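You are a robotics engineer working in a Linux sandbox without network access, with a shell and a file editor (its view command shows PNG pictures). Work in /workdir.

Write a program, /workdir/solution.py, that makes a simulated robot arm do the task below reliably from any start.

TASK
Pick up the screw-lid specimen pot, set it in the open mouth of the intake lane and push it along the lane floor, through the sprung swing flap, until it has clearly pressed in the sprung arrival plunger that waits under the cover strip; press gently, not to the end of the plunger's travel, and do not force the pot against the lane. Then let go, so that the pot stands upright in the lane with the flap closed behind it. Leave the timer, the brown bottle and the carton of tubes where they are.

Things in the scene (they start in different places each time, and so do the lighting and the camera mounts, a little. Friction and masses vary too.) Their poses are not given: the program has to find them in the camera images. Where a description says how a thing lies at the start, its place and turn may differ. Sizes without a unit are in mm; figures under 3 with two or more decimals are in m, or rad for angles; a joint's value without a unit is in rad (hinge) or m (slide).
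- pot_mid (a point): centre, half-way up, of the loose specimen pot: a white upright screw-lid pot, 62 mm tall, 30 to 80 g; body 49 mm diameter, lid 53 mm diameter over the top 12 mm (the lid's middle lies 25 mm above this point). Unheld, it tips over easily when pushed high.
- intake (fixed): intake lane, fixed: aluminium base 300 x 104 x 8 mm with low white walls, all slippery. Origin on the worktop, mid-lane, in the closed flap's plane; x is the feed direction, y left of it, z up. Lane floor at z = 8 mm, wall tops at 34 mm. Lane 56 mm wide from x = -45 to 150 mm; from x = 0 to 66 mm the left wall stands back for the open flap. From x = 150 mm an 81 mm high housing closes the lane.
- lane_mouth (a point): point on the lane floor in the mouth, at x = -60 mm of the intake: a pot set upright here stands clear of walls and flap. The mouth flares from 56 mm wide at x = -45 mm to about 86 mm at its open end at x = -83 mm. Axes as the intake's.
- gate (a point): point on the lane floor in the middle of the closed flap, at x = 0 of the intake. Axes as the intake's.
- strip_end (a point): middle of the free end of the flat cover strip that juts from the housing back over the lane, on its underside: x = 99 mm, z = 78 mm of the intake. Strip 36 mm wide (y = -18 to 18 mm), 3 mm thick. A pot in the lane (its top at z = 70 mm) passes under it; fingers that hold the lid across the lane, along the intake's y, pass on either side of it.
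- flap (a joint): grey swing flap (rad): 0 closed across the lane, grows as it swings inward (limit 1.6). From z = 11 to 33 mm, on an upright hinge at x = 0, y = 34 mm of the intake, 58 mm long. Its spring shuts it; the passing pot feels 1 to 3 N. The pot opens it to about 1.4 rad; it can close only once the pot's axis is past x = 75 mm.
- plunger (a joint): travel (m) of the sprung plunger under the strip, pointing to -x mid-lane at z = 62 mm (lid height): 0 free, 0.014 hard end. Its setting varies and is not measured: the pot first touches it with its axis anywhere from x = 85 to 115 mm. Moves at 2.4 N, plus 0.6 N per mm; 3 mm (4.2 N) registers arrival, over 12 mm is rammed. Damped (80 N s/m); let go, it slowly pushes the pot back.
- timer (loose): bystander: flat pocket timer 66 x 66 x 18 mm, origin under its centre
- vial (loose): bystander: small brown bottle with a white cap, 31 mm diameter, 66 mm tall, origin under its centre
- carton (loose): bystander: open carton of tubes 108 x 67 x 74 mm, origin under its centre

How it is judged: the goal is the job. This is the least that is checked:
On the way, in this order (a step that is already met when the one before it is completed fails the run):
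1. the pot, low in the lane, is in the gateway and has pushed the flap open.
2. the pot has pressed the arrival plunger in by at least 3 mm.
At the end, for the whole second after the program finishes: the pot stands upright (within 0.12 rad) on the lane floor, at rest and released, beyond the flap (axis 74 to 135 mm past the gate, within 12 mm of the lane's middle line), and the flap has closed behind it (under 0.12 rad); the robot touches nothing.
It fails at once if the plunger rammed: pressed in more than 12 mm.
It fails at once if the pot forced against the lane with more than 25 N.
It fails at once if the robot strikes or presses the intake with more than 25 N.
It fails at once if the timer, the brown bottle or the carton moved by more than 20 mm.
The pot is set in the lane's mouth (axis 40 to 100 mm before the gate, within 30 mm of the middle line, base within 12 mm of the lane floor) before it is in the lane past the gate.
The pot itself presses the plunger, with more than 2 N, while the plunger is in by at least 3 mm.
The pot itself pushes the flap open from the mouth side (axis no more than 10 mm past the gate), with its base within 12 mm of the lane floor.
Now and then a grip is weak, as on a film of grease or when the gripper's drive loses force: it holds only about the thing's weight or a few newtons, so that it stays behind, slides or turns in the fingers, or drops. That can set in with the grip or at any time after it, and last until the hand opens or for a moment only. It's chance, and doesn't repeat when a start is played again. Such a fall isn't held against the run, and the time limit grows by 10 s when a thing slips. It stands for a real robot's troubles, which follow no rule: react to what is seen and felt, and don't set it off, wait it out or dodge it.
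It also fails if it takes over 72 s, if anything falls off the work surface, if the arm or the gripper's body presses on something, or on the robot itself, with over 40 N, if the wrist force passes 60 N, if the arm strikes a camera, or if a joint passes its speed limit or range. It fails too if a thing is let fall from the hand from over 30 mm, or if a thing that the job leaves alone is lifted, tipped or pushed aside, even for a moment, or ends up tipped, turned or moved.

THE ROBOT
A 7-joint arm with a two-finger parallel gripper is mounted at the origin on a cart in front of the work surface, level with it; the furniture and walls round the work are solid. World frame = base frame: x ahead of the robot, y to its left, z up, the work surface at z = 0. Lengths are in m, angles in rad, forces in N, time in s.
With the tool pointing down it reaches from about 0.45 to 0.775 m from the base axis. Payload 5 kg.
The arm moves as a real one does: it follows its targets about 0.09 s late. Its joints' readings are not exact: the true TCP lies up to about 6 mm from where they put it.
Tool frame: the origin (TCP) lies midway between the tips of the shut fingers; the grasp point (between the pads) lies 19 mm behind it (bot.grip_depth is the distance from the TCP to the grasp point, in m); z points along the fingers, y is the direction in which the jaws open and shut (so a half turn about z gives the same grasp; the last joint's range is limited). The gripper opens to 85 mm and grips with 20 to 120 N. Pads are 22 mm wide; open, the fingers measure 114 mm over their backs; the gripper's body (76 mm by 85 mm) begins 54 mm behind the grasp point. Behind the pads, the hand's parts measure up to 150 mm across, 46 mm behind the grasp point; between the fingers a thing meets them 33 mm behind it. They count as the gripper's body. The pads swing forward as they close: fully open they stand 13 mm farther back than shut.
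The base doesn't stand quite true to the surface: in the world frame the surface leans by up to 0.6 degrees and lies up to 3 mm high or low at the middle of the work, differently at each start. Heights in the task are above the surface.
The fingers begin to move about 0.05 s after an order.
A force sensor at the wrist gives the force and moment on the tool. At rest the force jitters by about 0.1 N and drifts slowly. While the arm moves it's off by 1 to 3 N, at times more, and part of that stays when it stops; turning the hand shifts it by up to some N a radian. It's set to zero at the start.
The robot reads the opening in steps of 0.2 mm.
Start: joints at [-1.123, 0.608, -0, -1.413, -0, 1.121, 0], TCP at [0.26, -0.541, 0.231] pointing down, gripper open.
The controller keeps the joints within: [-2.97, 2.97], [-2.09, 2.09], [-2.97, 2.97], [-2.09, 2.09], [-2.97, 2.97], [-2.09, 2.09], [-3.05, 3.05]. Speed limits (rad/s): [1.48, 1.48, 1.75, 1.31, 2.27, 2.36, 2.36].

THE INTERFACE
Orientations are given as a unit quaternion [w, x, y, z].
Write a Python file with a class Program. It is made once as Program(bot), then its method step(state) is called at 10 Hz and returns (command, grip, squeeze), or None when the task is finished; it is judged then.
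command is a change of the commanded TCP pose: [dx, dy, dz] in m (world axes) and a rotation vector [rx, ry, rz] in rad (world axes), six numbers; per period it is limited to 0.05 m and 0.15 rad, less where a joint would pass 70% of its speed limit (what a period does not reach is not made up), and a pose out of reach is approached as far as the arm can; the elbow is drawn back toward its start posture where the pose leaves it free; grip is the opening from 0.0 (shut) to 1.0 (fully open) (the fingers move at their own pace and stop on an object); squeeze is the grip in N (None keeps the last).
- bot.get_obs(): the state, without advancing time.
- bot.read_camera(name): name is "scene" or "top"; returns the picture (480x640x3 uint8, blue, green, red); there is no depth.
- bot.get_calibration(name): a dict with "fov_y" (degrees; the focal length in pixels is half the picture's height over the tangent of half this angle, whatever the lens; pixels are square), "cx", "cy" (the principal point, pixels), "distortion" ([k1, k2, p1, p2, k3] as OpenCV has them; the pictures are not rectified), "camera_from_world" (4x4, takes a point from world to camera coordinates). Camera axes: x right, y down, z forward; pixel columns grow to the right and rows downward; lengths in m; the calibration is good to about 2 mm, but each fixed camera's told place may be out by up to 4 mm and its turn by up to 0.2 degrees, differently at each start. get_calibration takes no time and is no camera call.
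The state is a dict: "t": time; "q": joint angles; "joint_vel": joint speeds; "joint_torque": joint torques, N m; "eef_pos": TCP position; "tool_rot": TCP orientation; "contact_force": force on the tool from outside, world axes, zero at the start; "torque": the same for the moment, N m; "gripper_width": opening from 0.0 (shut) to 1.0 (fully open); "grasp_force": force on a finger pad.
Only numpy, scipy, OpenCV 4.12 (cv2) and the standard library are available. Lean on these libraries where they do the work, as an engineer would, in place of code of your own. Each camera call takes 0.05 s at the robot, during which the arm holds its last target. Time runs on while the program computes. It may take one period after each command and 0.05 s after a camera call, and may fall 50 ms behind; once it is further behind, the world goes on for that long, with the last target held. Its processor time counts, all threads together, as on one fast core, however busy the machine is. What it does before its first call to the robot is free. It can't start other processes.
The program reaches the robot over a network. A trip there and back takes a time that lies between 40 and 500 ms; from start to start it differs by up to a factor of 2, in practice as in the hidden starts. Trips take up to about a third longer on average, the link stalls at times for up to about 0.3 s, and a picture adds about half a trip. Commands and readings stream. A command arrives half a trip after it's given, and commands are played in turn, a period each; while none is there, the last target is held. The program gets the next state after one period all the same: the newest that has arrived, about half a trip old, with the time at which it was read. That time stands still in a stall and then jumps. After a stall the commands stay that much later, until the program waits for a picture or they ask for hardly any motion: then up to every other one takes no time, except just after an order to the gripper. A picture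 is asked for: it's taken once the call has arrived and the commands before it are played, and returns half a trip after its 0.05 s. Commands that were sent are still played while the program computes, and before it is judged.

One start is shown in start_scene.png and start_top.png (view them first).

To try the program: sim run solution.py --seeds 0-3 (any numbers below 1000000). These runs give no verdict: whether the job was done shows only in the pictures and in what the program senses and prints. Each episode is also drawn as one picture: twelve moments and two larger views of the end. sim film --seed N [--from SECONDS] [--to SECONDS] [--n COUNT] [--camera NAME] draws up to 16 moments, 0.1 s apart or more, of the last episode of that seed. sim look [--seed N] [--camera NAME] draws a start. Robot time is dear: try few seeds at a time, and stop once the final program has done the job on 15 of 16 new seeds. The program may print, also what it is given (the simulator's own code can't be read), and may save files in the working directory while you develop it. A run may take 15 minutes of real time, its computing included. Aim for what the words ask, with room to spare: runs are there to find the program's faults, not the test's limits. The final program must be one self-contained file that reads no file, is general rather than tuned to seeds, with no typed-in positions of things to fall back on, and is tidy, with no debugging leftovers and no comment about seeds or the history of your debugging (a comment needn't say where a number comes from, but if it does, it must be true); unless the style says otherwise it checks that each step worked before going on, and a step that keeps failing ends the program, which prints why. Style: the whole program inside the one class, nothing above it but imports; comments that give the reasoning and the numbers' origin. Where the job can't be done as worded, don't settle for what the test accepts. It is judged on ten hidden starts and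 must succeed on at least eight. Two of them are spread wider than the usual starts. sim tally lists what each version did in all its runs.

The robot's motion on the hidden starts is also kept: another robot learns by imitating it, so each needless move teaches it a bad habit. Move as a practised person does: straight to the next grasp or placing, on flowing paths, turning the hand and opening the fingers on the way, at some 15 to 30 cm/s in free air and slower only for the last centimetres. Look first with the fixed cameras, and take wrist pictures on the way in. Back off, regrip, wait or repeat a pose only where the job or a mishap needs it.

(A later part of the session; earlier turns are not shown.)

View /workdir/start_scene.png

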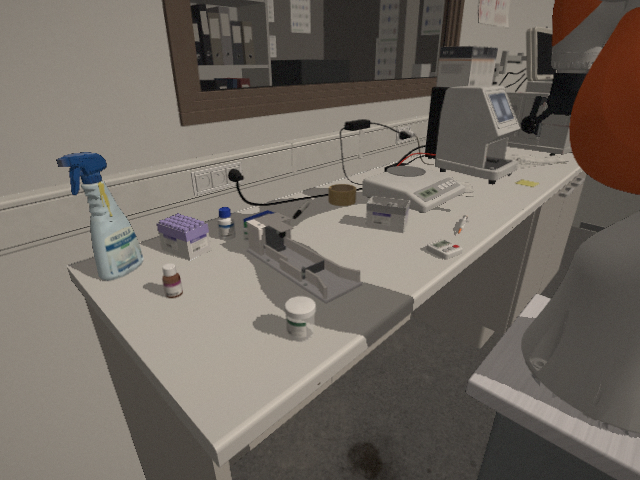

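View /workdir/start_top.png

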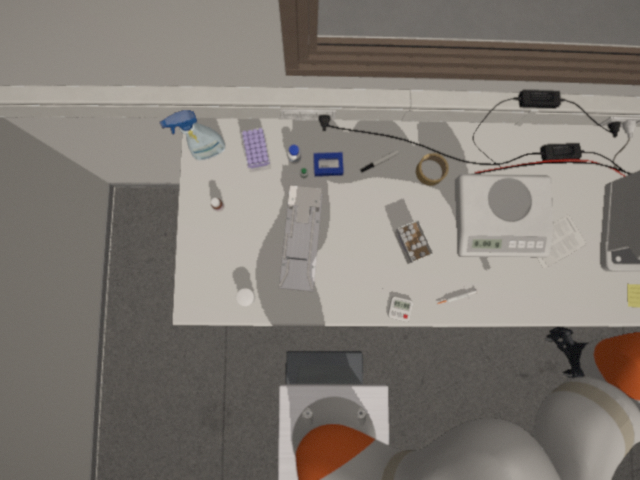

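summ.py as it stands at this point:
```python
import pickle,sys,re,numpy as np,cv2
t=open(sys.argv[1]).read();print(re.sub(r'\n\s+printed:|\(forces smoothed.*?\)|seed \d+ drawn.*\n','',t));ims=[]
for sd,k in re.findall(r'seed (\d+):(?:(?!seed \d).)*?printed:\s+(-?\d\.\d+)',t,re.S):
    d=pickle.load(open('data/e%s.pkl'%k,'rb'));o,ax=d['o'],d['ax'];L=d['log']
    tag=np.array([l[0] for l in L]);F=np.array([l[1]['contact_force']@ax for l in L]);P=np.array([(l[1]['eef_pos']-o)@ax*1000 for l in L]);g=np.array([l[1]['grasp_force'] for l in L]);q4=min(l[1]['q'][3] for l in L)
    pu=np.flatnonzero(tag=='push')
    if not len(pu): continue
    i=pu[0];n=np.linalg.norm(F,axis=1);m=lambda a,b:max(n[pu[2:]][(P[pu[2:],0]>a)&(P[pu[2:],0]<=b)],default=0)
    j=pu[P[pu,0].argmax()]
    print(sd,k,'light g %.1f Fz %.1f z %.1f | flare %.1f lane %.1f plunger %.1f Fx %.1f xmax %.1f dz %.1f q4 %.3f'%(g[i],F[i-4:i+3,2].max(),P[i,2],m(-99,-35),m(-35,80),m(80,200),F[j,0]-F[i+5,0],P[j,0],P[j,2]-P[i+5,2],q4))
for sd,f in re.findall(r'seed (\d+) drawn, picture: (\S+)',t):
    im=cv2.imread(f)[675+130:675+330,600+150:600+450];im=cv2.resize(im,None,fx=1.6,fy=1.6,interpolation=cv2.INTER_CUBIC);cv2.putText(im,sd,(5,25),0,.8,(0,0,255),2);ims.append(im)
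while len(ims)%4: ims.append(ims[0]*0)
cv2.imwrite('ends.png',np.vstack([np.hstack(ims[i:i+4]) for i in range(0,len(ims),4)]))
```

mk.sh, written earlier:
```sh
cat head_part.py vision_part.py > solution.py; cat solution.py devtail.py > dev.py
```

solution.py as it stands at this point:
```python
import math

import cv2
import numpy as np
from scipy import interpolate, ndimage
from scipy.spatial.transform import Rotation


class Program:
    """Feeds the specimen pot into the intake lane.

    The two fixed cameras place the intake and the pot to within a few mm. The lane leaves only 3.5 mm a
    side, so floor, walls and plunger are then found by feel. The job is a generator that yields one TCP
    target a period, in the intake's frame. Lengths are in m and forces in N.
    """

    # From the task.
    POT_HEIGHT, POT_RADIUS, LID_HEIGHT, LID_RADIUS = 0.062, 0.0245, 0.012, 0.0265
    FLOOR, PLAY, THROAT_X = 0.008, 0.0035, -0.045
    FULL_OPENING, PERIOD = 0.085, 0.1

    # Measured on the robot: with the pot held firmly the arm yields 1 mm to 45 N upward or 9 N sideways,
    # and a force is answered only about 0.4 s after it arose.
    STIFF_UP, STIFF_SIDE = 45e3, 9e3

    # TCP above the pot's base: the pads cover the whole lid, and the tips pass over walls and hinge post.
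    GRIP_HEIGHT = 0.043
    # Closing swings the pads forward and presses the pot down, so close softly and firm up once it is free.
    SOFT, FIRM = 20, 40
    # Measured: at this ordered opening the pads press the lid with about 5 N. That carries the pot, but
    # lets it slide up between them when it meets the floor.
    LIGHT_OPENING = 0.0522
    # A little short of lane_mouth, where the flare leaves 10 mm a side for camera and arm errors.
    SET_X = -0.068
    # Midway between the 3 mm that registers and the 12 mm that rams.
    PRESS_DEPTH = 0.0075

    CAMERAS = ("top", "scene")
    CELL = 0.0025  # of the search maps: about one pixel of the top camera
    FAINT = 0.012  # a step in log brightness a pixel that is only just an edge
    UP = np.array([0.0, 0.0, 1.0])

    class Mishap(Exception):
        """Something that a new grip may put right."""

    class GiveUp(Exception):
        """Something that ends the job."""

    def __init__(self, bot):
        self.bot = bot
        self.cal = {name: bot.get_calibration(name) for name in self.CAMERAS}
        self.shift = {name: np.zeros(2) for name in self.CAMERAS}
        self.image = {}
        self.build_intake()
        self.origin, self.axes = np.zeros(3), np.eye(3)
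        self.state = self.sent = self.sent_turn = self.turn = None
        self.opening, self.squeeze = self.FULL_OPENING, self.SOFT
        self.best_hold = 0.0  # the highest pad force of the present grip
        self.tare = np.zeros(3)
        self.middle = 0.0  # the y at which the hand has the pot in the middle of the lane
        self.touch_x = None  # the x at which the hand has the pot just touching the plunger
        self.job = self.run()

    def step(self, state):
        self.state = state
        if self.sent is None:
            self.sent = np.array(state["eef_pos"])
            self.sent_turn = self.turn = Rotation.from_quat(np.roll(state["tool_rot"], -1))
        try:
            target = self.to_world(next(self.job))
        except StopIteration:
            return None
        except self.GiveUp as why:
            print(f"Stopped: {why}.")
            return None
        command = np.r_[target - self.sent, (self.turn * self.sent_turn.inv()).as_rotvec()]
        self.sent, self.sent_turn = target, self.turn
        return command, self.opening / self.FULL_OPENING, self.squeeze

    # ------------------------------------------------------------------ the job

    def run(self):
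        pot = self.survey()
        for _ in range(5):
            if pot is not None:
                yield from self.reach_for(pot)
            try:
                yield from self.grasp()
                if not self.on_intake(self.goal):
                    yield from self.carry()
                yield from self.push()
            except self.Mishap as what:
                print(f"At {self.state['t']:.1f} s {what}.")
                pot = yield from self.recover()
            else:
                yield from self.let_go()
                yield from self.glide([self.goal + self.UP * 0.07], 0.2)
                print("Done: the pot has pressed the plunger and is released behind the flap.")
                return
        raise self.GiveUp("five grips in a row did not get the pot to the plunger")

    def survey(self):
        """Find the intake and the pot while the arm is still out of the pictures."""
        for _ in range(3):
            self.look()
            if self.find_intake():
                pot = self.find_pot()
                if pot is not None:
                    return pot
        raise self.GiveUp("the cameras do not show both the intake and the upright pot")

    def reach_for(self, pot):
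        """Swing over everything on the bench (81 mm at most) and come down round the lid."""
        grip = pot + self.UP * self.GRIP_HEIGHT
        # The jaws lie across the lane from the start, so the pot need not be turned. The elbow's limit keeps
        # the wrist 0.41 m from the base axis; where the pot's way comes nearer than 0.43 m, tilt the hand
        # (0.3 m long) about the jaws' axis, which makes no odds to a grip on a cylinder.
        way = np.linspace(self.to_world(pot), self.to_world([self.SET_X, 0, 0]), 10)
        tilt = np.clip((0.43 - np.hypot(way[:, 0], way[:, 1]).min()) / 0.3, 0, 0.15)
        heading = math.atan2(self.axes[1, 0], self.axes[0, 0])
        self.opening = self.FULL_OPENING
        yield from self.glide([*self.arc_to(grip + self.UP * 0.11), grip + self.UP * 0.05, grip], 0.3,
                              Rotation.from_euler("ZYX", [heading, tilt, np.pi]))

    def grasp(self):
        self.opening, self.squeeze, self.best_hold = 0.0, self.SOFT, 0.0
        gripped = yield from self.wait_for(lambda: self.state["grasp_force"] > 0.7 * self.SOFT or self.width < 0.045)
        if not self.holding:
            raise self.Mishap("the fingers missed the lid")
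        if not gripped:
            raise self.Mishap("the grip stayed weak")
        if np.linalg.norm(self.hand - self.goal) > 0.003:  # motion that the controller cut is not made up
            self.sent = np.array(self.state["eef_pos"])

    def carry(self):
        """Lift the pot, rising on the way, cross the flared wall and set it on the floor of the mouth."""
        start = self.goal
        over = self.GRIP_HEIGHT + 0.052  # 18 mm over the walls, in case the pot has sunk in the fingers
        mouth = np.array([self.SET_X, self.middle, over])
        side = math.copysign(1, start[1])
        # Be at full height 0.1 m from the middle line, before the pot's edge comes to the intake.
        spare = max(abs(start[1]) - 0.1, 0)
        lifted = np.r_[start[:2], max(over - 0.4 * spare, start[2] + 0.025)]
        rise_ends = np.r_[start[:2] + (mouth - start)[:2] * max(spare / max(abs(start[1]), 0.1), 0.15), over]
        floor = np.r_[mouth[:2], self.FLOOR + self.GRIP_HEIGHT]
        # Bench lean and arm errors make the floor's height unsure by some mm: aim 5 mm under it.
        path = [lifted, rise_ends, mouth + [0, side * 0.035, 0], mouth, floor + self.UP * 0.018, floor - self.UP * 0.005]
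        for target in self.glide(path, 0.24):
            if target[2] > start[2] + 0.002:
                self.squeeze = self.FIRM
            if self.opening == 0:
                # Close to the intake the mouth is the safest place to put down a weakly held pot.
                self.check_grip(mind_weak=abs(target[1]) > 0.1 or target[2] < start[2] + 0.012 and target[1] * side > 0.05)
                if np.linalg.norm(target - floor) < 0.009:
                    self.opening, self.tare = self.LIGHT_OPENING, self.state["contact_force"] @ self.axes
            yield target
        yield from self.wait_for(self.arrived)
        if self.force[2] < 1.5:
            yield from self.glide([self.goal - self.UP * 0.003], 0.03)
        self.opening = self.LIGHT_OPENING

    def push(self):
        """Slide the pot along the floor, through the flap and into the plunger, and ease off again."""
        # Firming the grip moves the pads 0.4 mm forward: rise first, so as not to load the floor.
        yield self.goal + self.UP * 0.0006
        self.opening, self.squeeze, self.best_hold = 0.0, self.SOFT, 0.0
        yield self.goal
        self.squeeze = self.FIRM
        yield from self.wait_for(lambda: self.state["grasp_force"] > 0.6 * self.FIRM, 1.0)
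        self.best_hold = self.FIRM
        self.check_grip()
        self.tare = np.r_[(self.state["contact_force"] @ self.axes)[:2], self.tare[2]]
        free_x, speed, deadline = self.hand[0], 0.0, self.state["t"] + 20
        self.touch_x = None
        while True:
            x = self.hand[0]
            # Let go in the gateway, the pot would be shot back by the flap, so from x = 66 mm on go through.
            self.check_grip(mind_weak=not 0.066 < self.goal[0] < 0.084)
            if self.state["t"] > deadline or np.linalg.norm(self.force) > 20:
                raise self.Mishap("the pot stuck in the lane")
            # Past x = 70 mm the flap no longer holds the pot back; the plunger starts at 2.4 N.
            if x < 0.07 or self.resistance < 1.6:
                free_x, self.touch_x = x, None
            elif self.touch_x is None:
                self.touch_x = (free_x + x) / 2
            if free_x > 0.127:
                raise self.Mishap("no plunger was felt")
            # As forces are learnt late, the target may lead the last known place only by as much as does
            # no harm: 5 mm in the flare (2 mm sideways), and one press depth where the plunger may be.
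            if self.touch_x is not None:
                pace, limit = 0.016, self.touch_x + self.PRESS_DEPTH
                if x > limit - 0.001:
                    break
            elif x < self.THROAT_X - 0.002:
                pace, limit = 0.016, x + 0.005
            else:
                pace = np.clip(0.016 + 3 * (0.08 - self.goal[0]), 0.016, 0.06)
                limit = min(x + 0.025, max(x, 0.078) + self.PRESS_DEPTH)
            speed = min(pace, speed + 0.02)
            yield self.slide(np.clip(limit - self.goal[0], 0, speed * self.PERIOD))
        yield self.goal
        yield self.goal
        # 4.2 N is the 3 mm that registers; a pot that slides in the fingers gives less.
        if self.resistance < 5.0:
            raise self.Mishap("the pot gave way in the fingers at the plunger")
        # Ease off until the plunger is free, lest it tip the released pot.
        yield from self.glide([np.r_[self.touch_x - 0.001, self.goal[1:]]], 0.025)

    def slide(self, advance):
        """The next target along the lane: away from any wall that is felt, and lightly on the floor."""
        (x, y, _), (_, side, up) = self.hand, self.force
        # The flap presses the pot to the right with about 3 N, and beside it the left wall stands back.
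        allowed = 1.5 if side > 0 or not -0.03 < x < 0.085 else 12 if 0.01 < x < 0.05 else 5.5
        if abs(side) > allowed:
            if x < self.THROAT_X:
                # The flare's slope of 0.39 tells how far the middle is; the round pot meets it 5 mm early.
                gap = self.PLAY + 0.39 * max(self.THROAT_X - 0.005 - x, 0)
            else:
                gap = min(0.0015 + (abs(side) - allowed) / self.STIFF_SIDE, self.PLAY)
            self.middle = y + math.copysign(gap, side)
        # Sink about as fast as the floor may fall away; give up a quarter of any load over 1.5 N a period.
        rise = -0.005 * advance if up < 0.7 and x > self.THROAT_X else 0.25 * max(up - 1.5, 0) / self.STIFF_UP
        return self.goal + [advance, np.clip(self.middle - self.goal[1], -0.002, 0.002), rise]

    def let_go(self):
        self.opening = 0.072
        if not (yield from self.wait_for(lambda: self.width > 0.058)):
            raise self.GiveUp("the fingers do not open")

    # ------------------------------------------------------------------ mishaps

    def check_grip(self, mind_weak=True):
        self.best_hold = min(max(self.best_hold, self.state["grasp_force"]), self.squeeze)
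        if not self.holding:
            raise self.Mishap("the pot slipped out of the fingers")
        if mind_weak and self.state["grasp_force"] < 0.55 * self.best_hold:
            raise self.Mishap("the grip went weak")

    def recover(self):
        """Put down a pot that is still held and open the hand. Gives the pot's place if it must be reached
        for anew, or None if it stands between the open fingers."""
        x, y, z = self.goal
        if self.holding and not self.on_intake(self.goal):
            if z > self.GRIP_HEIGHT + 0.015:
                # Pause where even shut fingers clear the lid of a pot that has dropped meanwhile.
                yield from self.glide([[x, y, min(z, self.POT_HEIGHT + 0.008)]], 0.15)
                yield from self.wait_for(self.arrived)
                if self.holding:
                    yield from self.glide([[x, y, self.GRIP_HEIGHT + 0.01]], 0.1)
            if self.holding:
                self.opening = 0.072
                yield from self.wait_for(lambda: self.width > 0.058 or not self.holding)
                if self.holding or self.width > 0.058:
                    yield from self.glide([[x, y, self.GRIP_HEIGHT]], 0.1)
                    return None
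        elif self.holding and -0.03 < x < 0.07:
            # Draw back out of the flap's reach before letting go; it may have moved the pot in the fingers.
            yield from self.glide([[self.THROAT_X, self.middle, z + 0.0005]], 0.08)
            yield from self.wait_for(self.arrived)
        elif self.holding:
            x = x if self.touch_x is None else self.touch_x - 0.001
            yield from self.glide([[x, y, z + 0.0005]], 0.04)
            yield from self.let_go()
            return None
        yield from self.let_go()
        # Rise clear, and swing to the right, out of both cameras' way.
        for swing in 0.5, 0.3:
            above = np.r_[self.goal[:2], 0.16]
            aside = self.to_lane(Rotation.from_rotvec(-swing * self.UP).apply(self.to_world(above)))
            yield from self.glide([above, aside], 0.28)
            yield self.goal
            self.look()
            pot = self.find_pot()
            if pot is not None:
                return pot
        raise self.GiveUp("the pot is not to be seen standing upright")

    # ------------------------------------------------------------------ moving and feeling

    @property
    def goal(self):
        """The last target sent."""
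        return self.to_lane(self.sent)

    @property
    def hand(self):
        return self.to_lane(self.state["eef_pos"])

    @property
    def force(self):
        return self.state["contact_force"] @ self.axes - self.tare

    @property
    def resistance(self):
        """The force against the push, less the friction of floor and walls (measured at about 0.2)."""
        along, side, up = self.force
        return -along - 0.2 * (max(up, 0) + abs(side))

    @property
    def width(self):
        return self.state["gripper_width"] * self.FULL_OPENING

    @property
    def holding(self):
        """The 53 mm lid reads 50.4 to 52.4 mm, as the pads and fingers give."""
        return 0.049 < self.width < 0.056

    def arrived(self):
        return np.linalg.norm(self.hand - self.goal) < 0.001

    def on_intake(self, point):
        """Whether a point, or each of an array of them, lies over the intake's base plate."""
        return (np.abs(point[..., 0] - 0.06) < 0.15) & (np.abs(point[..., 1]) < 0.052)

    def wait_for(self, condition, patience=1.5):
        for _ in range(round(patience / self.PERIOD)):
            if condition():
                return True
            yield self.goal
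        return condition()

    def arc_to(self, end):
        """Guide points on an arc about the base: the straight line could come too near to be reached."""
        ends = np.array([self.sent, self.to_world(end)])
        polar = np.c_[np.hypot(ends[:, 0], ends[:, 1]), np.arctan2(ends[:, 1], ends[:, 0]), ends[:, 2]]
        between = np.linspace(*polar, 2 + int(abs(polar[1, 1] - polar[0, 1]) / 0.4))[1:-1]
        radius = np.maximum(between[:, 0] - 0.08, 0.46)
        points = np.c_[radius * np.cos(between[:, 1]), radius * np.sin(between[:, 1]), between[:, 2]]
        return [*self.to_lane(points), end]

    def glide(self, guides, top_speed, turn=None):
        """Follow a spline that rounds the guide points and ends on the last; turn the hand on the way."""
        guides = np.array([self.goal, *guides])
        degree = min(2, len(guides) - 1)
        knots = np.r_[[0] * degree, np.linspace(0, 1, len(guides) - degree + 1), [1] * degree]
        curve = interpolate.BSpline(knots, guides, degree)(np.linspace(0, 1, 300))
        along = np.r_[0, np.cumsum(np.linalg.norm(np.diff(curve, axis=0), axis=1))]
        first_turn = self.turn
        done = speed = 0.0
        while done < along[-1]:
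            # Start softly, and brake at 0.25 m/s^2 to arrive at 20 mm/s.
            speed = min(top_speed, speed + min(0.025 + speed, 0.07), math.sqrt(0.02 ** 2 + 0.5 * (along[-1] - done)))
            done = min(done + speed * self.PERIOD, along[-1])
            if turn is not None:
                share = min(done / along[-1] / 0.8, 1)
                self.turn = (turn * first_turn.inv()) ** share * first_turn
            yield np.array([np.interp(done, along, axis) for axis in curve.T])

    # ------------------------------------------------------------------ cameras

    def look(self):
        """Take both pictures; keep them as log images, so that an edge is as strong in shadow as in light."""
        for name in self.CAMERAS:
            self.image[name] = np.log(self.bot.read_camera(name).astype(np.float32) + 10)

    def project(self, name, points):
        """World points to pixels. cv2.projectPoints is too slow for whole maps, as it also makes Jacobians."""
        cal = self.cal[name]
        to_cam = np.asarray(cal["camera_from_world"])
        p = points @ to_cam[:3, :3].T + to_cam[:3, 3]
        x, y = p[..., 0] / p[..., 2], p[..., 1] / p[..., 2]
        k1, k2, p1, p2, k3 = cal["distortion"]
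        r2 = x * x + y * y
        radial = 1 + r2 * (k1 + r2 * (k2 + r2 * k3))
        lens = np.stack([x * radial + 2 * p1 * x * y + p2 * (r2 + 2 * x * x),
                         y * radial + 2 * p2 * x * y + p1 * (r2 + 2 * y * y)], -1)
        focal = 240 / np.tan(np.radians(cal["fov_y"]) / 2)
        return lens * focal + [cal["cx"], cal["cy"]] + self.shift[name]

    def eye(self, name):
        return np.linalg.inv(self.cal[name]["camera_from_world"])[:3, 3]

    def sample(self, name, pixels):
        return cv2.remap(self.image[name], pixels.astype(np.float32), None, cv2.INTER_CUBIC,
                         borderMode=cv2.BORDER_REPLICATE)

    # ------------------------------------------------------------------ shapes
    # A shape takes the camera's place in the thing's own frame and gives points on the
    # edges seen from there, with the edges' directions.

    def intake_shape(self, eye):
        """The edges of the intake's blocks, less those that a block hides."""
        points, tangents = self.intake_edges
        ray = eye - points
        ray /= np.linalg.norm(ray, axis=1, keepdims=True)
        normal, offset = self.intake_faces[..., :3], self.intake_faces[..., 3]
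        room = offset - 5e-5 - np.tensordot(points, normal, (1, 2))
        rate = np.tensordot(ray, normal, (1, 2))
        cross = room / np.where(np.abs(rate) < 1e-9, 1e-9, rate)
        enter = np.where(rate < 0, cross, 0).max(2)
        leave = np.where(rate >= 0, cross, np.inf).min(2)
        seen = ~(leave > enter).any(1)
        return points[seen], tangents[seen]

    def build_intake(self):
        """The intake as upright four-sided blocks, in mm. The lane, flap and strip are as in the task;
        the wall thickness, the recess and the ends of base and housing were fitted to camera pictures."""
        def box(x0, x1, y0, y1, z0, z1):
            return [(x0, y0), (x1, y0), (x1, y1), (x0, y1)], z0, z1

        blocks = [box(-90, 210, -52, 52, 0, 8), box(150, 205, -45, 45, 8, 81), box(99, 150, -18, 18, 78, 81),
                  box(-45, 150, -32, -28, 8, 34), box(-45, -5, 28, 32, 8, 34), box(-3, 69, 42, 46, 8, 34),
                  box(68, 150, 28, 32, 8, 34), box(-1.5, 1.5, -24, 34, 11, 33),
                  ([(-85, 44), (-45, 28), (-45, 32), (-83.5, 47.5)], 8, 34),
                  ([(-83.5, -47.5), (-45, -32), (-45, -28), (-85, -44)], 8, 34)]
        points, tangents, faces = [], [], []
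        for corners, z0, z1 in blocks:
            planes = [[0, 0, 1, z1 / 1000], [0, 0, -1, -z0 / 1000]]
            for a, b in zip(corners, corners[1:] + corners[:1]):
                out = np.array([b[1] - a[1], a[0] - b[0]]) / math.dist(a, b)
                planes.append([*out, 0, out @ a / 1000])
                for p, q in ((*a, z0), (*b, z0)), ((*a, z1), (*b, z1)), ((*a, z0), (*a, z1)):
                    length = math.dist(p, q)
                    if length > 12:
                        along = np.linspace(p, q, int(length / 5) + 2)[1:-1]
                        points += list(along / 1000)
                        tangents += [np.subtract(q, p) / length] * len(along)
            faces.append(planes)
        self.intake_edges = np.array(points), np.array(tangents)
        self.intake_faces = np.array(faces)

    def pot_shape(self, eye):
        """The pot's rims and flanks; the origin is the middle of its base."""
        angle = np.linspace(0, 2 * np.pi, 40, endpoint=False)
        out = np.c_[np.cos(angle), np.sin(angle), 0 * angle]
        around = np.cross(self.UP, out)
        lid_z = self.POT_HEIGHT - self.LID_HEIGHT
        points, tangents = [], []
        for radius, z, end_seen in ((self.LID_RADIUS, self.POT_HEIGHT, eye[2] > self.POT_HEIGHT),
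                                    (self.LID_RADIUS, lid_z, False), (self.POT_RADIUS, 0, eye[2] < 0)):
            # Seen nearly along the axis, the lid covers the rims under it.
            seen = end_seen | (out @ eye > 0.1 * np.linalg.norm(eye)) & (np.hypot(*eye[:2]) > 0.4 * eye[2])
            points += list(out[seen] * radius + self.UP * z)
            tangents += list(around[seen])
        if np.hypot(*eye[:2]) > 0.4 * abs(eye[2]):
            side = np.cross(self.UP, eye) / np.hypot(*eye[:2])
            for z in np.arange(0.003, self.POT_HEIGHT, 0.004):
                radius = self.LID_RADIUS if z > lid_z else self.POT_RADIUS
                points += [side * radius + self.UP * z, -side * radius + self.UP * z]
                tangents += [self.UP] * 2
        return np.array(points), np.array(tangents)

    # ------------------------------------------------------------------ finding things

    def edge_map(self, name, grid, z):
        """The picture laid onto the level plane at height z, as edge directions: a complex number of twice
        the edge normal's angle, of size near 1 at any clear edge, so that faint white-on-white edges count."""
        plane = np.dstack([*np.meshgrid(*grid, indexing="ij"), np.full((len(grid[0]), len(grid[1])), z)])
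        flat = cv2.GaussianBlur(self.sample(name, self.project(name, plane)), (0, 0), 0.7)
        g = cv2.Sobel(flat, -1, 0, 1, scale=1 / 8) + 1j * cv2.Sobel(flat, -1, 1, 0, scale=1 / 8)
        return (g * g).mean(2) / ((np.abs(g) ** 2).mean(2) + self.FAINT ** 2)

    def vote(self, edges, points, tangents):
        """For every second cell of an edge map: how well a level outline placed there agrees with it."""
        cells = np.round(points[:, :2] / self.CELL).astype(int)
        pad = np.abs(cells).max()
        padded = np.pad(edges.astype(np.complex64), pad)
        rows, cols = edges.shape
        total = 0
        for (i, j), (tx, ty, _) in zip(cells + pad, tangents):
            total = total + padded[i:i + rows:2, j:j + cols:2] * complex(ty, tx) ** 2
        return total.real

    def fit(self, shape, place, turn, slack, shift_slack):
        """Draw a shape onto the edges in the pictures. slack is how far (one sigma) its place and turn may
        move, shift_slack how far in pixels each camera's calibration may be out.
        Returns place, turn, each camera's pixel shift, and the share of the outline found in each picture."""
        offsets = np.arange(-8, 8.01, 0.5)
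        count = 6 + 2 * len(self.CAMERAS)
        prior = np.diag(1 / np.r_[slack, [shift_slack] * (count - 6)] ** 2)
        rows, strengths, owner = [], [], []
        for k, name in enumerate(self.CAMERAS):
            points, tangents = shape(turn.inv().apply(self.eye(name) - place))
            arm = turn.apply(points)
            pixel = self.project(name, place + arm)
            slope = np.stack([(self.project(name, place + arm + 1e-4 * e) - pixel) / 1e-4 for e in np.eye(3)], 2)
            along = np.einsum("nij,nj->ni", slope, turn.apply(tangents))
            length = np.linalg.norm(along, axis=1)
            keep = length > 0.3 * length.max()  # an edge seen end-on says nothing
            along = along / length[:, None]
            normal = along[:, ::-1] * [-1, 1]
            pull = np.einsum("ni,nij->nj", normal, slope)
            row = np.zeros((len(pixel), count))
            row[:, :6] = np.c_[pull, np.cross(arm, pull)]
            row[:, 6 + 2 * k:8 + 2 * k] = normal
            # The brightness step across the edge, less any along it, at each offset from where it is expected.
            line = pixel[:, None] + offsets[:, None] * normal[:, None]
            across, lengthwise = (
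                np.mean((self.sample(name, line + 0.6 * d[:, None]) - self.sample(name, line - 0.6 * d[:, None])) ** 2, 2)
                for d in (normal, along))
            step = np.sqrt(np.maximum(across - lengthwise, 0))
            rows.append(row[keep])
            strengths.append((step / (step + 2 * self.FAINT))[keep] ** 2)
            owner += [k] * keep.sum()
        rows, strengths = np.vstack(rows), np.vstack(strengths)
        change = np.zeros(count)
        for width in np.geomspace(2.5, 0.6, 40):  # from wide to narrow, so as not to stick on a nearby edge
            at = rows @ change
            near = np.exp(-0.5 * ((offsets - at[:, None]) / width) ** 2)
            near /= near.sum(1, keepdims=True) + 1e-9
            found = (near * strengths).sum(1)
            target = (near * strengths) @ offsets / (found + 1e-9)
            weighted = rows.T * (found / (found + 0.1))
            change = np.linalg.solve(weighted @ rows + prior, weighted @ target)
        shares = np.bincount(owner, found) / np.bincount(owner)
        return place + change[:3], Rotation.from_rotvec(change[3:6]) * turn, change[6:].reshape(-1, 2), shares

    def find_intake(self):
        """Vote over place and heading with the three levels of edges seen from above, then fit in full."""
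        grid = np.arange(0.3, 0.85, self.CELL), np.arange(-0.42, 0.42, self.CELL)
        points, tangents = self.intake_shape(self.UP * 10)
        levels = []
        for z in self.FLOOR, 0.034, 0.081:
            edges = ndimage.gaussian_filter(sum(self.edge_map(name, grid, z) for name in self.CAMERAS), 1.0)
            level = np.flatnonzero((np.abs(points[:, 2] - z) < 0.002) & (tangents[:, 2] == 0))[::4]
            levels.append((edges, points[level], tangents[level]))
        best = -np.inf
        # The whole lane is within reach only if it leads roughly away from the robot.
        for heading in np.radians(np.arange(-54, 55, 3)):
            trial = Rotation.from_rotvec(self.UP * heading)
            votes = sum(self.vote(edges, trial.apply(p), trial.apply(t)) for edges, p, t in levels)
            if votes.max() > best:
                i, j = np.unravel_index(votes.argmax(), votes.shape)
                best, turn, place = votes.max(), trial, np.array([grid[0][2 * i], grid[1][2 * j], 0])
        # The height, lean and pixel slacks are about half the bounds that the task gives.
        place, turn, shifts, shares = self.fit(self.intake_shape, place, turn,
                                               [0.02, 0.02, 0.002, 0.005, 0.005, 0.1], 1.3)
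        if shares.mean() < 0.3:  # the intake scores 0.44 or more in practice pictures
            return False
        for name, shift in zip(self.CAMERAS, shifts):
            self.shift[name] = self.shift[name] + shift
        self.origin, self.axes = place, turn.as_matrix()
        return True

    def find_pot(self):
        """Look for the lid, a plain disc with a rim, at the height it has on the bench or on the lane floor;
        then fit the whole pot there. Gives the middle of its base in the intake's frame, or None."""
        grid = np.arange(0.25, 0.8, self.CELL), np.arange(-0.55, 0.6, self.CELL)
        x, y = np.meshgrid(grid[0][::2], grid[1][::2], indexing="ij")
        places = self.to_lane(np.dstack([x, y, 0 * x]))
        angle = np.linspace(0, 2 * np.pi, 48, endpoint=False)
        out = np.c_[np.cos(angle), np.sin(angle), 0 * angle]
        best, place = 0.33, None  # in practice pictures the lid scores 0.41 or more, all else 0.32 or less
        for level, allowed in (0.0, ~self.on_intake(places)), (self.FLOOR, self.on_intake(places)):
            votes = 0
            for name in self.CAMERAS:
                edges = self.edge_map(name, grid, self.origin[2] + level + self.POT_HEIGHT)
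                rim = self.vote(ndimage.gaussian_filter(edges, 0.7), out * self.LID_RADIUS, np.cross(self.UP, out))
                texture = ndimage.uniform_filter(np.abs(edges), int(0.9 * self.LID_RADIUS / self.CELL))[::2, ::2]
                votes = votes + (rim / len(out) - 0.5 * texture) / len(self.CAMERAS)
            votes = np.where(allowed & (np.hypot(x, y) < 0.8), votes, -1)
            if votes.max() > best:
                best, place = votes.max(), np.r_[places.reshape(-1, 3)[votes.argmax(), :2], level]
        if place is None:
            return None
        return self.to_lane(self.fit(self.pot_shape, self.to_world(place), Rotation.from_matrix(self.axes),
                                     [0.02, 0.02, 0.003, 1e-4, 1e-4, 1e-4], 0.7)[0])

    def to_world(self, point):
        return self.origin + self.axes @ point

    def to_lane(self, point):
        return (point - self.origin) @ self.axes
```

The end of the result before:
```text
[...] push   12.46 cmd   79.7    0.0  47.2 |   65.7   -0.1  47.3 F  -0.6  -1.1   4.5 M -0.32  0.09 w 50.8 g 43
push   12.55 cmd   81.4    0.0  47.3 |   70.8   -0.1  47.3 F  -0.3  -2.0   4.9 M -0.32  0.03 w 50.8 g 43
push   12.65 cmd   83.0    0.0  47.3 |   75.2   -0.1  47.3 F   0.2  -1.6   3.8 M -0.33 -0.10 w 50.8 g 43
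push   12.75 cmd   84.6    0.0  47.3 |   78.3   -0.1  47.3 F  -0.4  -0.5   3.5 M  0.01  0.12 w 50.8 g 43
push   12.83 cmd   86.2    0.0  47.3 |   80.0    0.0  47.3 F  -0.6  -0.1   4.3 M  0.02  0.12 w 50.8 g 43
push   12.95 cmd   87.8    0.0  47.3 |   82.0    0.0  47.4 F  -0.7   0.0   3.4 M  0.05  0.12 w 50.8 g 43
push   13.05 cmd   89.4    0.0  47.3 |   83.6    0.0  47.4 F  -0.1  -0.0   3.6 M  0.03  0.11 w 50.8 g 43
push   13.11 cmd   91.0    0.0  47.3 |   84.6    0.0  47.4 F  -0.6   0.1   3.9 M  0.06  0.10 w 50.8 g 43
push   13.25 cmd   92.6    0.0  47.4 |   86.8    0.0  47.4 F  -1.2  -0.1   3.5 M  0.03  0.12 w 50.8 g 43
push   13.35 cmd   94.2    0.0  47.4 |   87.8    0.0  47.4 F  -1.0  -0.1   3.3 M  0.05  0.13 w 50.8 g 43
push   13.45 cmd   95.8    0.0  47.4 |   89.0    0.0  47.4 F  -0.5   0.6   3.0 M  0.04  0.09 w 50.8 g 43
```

```bash
cd /workdir; python3 - <<'E'
s=open('head_part.py').read()
def rep(a,b):
    global s
    assert a in s,a
    s=s.replace(a,b)
def between(a,b,new):
    global s
    i=s.index(a);j=s.index(b);s=s[:i]+new+s[j:]
rep("""    # Measured: at this ordered opening the pads press the lid with about 5 N. That carries the pot, but
    # lets it slide up between them when it meets the floor.
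    LIGHT_OPENING = 0.0522
""","""    # Well under the lid, for the full squeeze, yet if the pot escapes the fingers cannot reach the strip.
    GRIP_OPENING = 0.047
    # Measured: at this opening the pads press the lid with 2 to 5 N. That carries the pot, but lets it
    # slide up between them, at about 5 N, when it meets the floor.
    LIGHT_OPENING = 0.0522
""")
between("    def grasp(self)","    def slide(self",'''    def grasp(self):
        self.opening, self.squeeze = self.GRIP_OPENING, self.SOFT
        yield from self.wait_for(lambda: self.state["grasp_force"] > 0.5 * self.SOFT or self.width < 0.049)
        if not self.holding:
            raise self.Mishap("the fingers missed the lid")
        if np.linalg.norm(self.hand - self.goal) > 0.003:  # motion that the controller cut is not made up
            self.sent = np.array(self.state["eef_pos"])
        yield from self.firm_up()

    def firm_up(self):
        """Take the standing pot firmly, see that the squeeze is there, and zero the force reading."""
        # Squeezing moves the pads about 0.4 mm forward: rise a little more, so as not to load the floor.
        yield self.goal + self.UP * 0.0007
        self.opening, self.squeeze = self.GRIP_OPENING, self.FIRM
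        firm = yield from self.wait_for(lambda: self.firm, 0.9)
        if not firm:
            raise self.Mishap("the grip stayed weak")
        self.tare = self.state["contact_force"] @ self.axes

    def carry(self):
        """Lift the pot, rising on the way, cross the flared wall and set it on the floor of the mouth."""
        start = self.goal
        over = self.GRIP_HEIGHT + 0.052  # 18 mm over the walls, in case the pot has sunk in the fingers
        mouth = np.array([self.SET_X, self.middle, over])
        floor = np.r_[mouth[:2], self.FLOOR + self.GRIP_HEIGHT]
        # Be at full height 0.1 m from the middle line, before the pot's edge comes to the intake.
        spare = max(abs(start[1]) - 0.1, 0)
        lifted = np.r_[start[:2], max(over - 0.4 * spare, start[2] + 0.03)]
        risen = np.r_[start[:2] + (mouth - start)[:2] * max(spare / (spare + 0.1), 0.15), over]
        wall = mouth + [0, math.copysign(0.035, start[1]), 0]
        # Bench lean and arm errors leave the floor's height unsure by some mm, and the arm is too stiff to
        # feel for it. So aim 5 mm under it, and hold the pot lightly for the last stretch.
        for target in self.glide([start + self.UP * 0.01, lifted, risen, wall, mouth,
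                                  floor + self.UP * 0.018, floor - self.UP * 0.005], 0.24):
            if self.opening == self.GRIP_OPENING:
                # Close to the intake, the mouth is the safest place to put down a weakly held pot.
                self.check_grip(mind_weak=abs(target[1]) > 0.1)
                if np.linalg.norm(target - floor) < 0.009:
                    self.opening = self.LIGHT_OPENING
            yield target
        yield from self.wait_for(self.arrived)
        if self.force[2] < 1.5:  # no floor yet
            yield from self.glide([self.goal - self.UP * 0.003], 0.03)
        yield from self.firm_up()

    def push(self):
        """Slide the pot along the floor, through the flap and into the plunger, and ease off again."""
        free_x, speed, deadline = self.hand[0], 0.0, self.state["t"] + 20
        self.touch_x = None
        while True:
            x = self.hand[0]
            # From x = 66 mm the flap has no more hold on the pot: let it shut before any new grip.
            self.check_grip(mind_weak=not 0.066 < self.goal[0] < 0.082)
            if self.state["t"] > deadline or np.linalg.norm(self.force) > 20:
                raise self.Mishap("the pot stuck in the lane")
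            # Short of x = 70 mm any resistance is the flap's; the plunger's starts at 2.4 N.
            if x < 0.07 or self.resistance < 1.6:
                free_x, self.touch_x = x, None
            elif self.touch_x is None:
                self.touch_x = (free_x + x) / 2
            if free_x > self.LAST_TOUCH_X:
                raise self.Mishap("no plunger was felt")
            # As forces are learnt late, the target may lead the last known place only by as much as does
            # no harm: 5 mm in the flare (2 mm sideways), and one press depth where the plunger may be.
            if self.touch_x is not None:
                pace, limit = self.FEELING_SPEED, self.touch_x + self.PRESS_DEPTH
                if x > limit - 0.001:
                    break
            elif x < self.THROAT_X - 0.002:
                pace, limit = self.FEELING_SPEED, x + 0.005
            else:
                pace = min(self.FEELING_SPEED + 3 * max(self.FIRST_TOUCH_X - self.goal[0], 0), 0.055)
                limit = min(x + 0.024, max(x, self.FIRST_TOUCH_X) + self.PRESS_DEPTH)
            speed = min(pace, speed + 0.02)
            yield self.slide(np.clip(limit - self.goal[0], 0, speed * self.PERIOD))
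        # 4.2 N is the 3 mm that registers, and this depth gives about 6.5 N, unless the pot is sliding.
        felt = []
        for _ in range(2):
            yield self.goal
            felt.append(self.resistance)
        if np.mean(felt) < 4.7:
            raise self.Mishap("the pot gave way in the fingers at the plunger")
        print(f"Plunger met at x = {1000 * self.touch_x:.0f} mm and pressed with {np.mean(felt):.1f} N.")
        # Ease off until the plunger is free, lest it tip the released pot.
        yield from self.glide([np.r_[self.touch_x - 0.001, self.goal[1:]]], 0.025)

''')
rep("""    PRESS_DEPTH = 0.0075
""","""    PRESS_DEPTH = 0.0075
    # The task's 85 to 115 mm, widened for camera and arm errors and for a pot that has slid back.
    FIRST_TOUCH_X, LAST_TOUCH_X = 0.078, 0.127
    # Covers less than one press depth in the 0.4 s.
    FEELING_SPEED = 0.016
""")
rep("        self.best_hold = 0.0  # the highest pad force of the present grip\n","")
rep("""        # Sink about as fast as the floor may fall away; give up a quarter of any load over 1.5 N a period.
        rise = -0.005 * advance if up < 0.7 and x > self.THROAT_X else 0.25 * max(up - 1.5, 0) / self.STIFF_UP
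""","""        # Give way to any floor load over 1.5 N. Without one, sink about as fast as the floor may fall away,
        # but only past the flap's stiffest part, which itself presses the pot down.
        rise = -0.005 * advance if up < 0.7 and x > 0.015 else 0.5 * max(up - 1.5, 0) / self.STIFF_UP
""")
between("    def check_grip","    # ------------------------------------------------------------------ moving",'''    def check_grip(self, mind_weak):
        if not self.holding:
            raise self.Mishap("the pot slipped out of the fingers")
        if mind_weak and not self.firm:
            raise self.Mishap("the grip went weak")

    def recover(self):
        """Put down a pot that is still held and open the hand. Gives the pot's place if it must be reached
        for anew, or None if it stands between the open fingers."""
        x, y, z = self.goal
        if not self.on_intake(self.goal):
            # Go down in two stages: at the first the fingers clear the lid of a pot that has dropped meanwhile.
            for height in self.POT_HEIGHT + 0.008, self.GRIP_HEIGHT + 0.01:
                if self.holding and self.goal[2] > height:
                    yield from self.glide([[x, y, height]], 0.15)
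                    yield from self.wait_for(self.arrived)
            in_place, z = self.holding, min(z, self.GRIP_HEIGHT + 0.002)
        elif -0.035 < x < 0.07:
            # Let go here, the pot would be shot back by the flap, so draw it out of the gateway first.
            if self.holding:
                yield from self.glide([[self.THROAT_X, self.middle, z + 0.0005]], 0.08)
                yield from self.wait_for(self.arrived)
            in_place = False  # the flap may have shifted it in the fingers
        else:
            x = x if self.touch_x is None else self.touch_x - 0.001
            in_place = self.holding and x < self.LAST_TOUCH_X
        yield from self.let_go()
        if in_place:
            yield from self.glide([[x, y, z]], 0.08)
            return None
        # Rise clear, and swing to the right, out of both cameras' way.
        for swing in 0.5, 0.3:
            bearing = math.atan2(self.sent[1], self.sent[0]) - swing
            aside = self.to_lane([0.5 * math.cos(bearing), 0.5 * math.sin(bearing), 0.16])
            yield from self.glide([np.r_[self.goal[:2], max(self.goal[2], 0.11)], np.r_[self.goal[:2], 0.16], aside], 0.28)
            self.look()
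            pot = self.find_pot()
            if pot is not None:
                if self.on_intake(pot) and pot[0] > self.THROAT_X:
                    pot[1] = self.middle  # between the walls, closing off-centre would force it against one
                return pot
        raise self.GiveUp("the pot is not to be seen standing upright")

''')
rep('''    def arrived(self):''','''    @property
    def firm(self):
        return self.state["grasp_force"] > 0.7 * self.FIRM

    def arrived(self):''')
rep("for _ in range(5):","for _ in range(7):");rep("five grips in a row","seven grips")
open('head_part.py','w').write(s)
E
sh mk.sh
cat > faulttail.py <<'E'

Logged=Program
class Program(Logged):
    n=0
    def step(s,st):
        c=super().step(st)
        if c is None: return c
        tag=s.log[-1][0];g=s.goal
        if not hasattr(s,'on'): s.on=0
        if s.on==0 and eval(WHEN): s.on=1;print('fault at',st['t'],g.round(3))
        if s.on==1:
            s.n+=1
            if s.opening>.06 or s.n>N: s.on=2
            else: return c[0],OPEN/85,c[2]
        return c
E
f(){ (cat dev.py; echo "WHEN=\"$2\";N=$3;OPEN=$4"; cat faulttail.py) > fault.py; sim run fault.py --seeds $1; }
(f 12 "tag=='carry' and g[1]<.13" 2 55; f 13 "tag=='push' and g[0]>.012" 99 52.3; f 14 "tag=='push' and g[0]>.086" 99 52.32; f 16 "tag=='carry' and g[1]<.27" 99 52.2 ) > r.log; python3 summ.py r.log
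```

View /workdir/ends.png

```text
seed 12: ran (27.36 s, 0.2 s of it while the program computed)
  peaks : {'wrist_N': 9.92, 'joint_speed': 0.5}
    0.046804
    fault at 6.5083 [-0.047  0.126  0.089]
    At 7.1 s the pot slipped out of the fingers.
    At 13.4 s the grip stayed weak.
    At 16.8 s the grip went weak.
    Plunger met at x = 106 mm and pressed with 6.1 N.
    Done: the pot has pressed the plunger and is released behind the flap.
    middle 0.0 touch 0.10648134454893489
1 run
seed 13: ran (26.29 s, 0.21 s of it while the program computed)
  peaks : {'wrist_N': 8.48, 'joint_speed': 0.41}
    0.085761
    fault at 10.8833 [ 0.016 -0.     0.047]
    At 11.2 s the grip went weak.
    Plunger met at x = 95 mm and pressed with 5.6 N.
    Done: the pot has pressed the plunger and is released behind the flap.
    middle 0.0 touch 0.09527666647585394
1 run
seed 14: ran (20.42 s, 0.24 s of it while the program computed)
  peaks : {'wrist_N': 17.48, 'joint_speed': 0.43}
    0.085855
    At 6.0 s the grip stayed weak.
    fault at 14.4583 [ 0.087 -0.007  0.047]
    At 14.8 s the grip went weak.
    Plunger met at x = 100 mm and pressed with 5.9 N.
    Done: the pot has pressed the plunger and is released behind the flap.
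    middle -0.006736051435285327 touch 0.10012452450754396
1 run
seed 16: ran (22.99 s, 0.28 s of it while the program computed)
  peaks : {'wrist_N': 9.99, 'joint_speed': 0.4}
    0.072301
    fault at 6.425 [-0.062  0.258  0.083]
    At 6.7 s the grip went weak.
    At 11.7 s the grip went weak.
    Plunger met at x = 117 mm and pressed with 6.2 N.
    Done: the pot has pressed the plunger and is released behind the flap.
    middle 0.0 touch 0.1171475405274282
1 run

12 0.046804 light g 41.7 Fz 5.7 z 46.7 | flare 1.5 lane 10.1 plunger 9.5 Fx -6.8 xmax 113.4 dz 1.0 q4 -1.992
13 0.085761 light g 41.7 Fz 5.4 z 46.6 | flare 1.1 lane 4.8 plunger 6.2 Fx -5.5 xmax 102.2 dz 4.6 q4 -1.912
14 0.085855 light g 41.7 Fz 4.5 z 46.7 | flare 18.1 lane 6.8 plunger 6.8 Fx -6.5 xmax 107.1 dz 0.9 q4 -2.038
16 0.072301 light g 41.6 Fz 4.8 z 46.7 | flare 1.3 lane 10.1 plunger 9.8 Fx -6.7 xmax 124.1 dz 1.1 q4 -2.037
```

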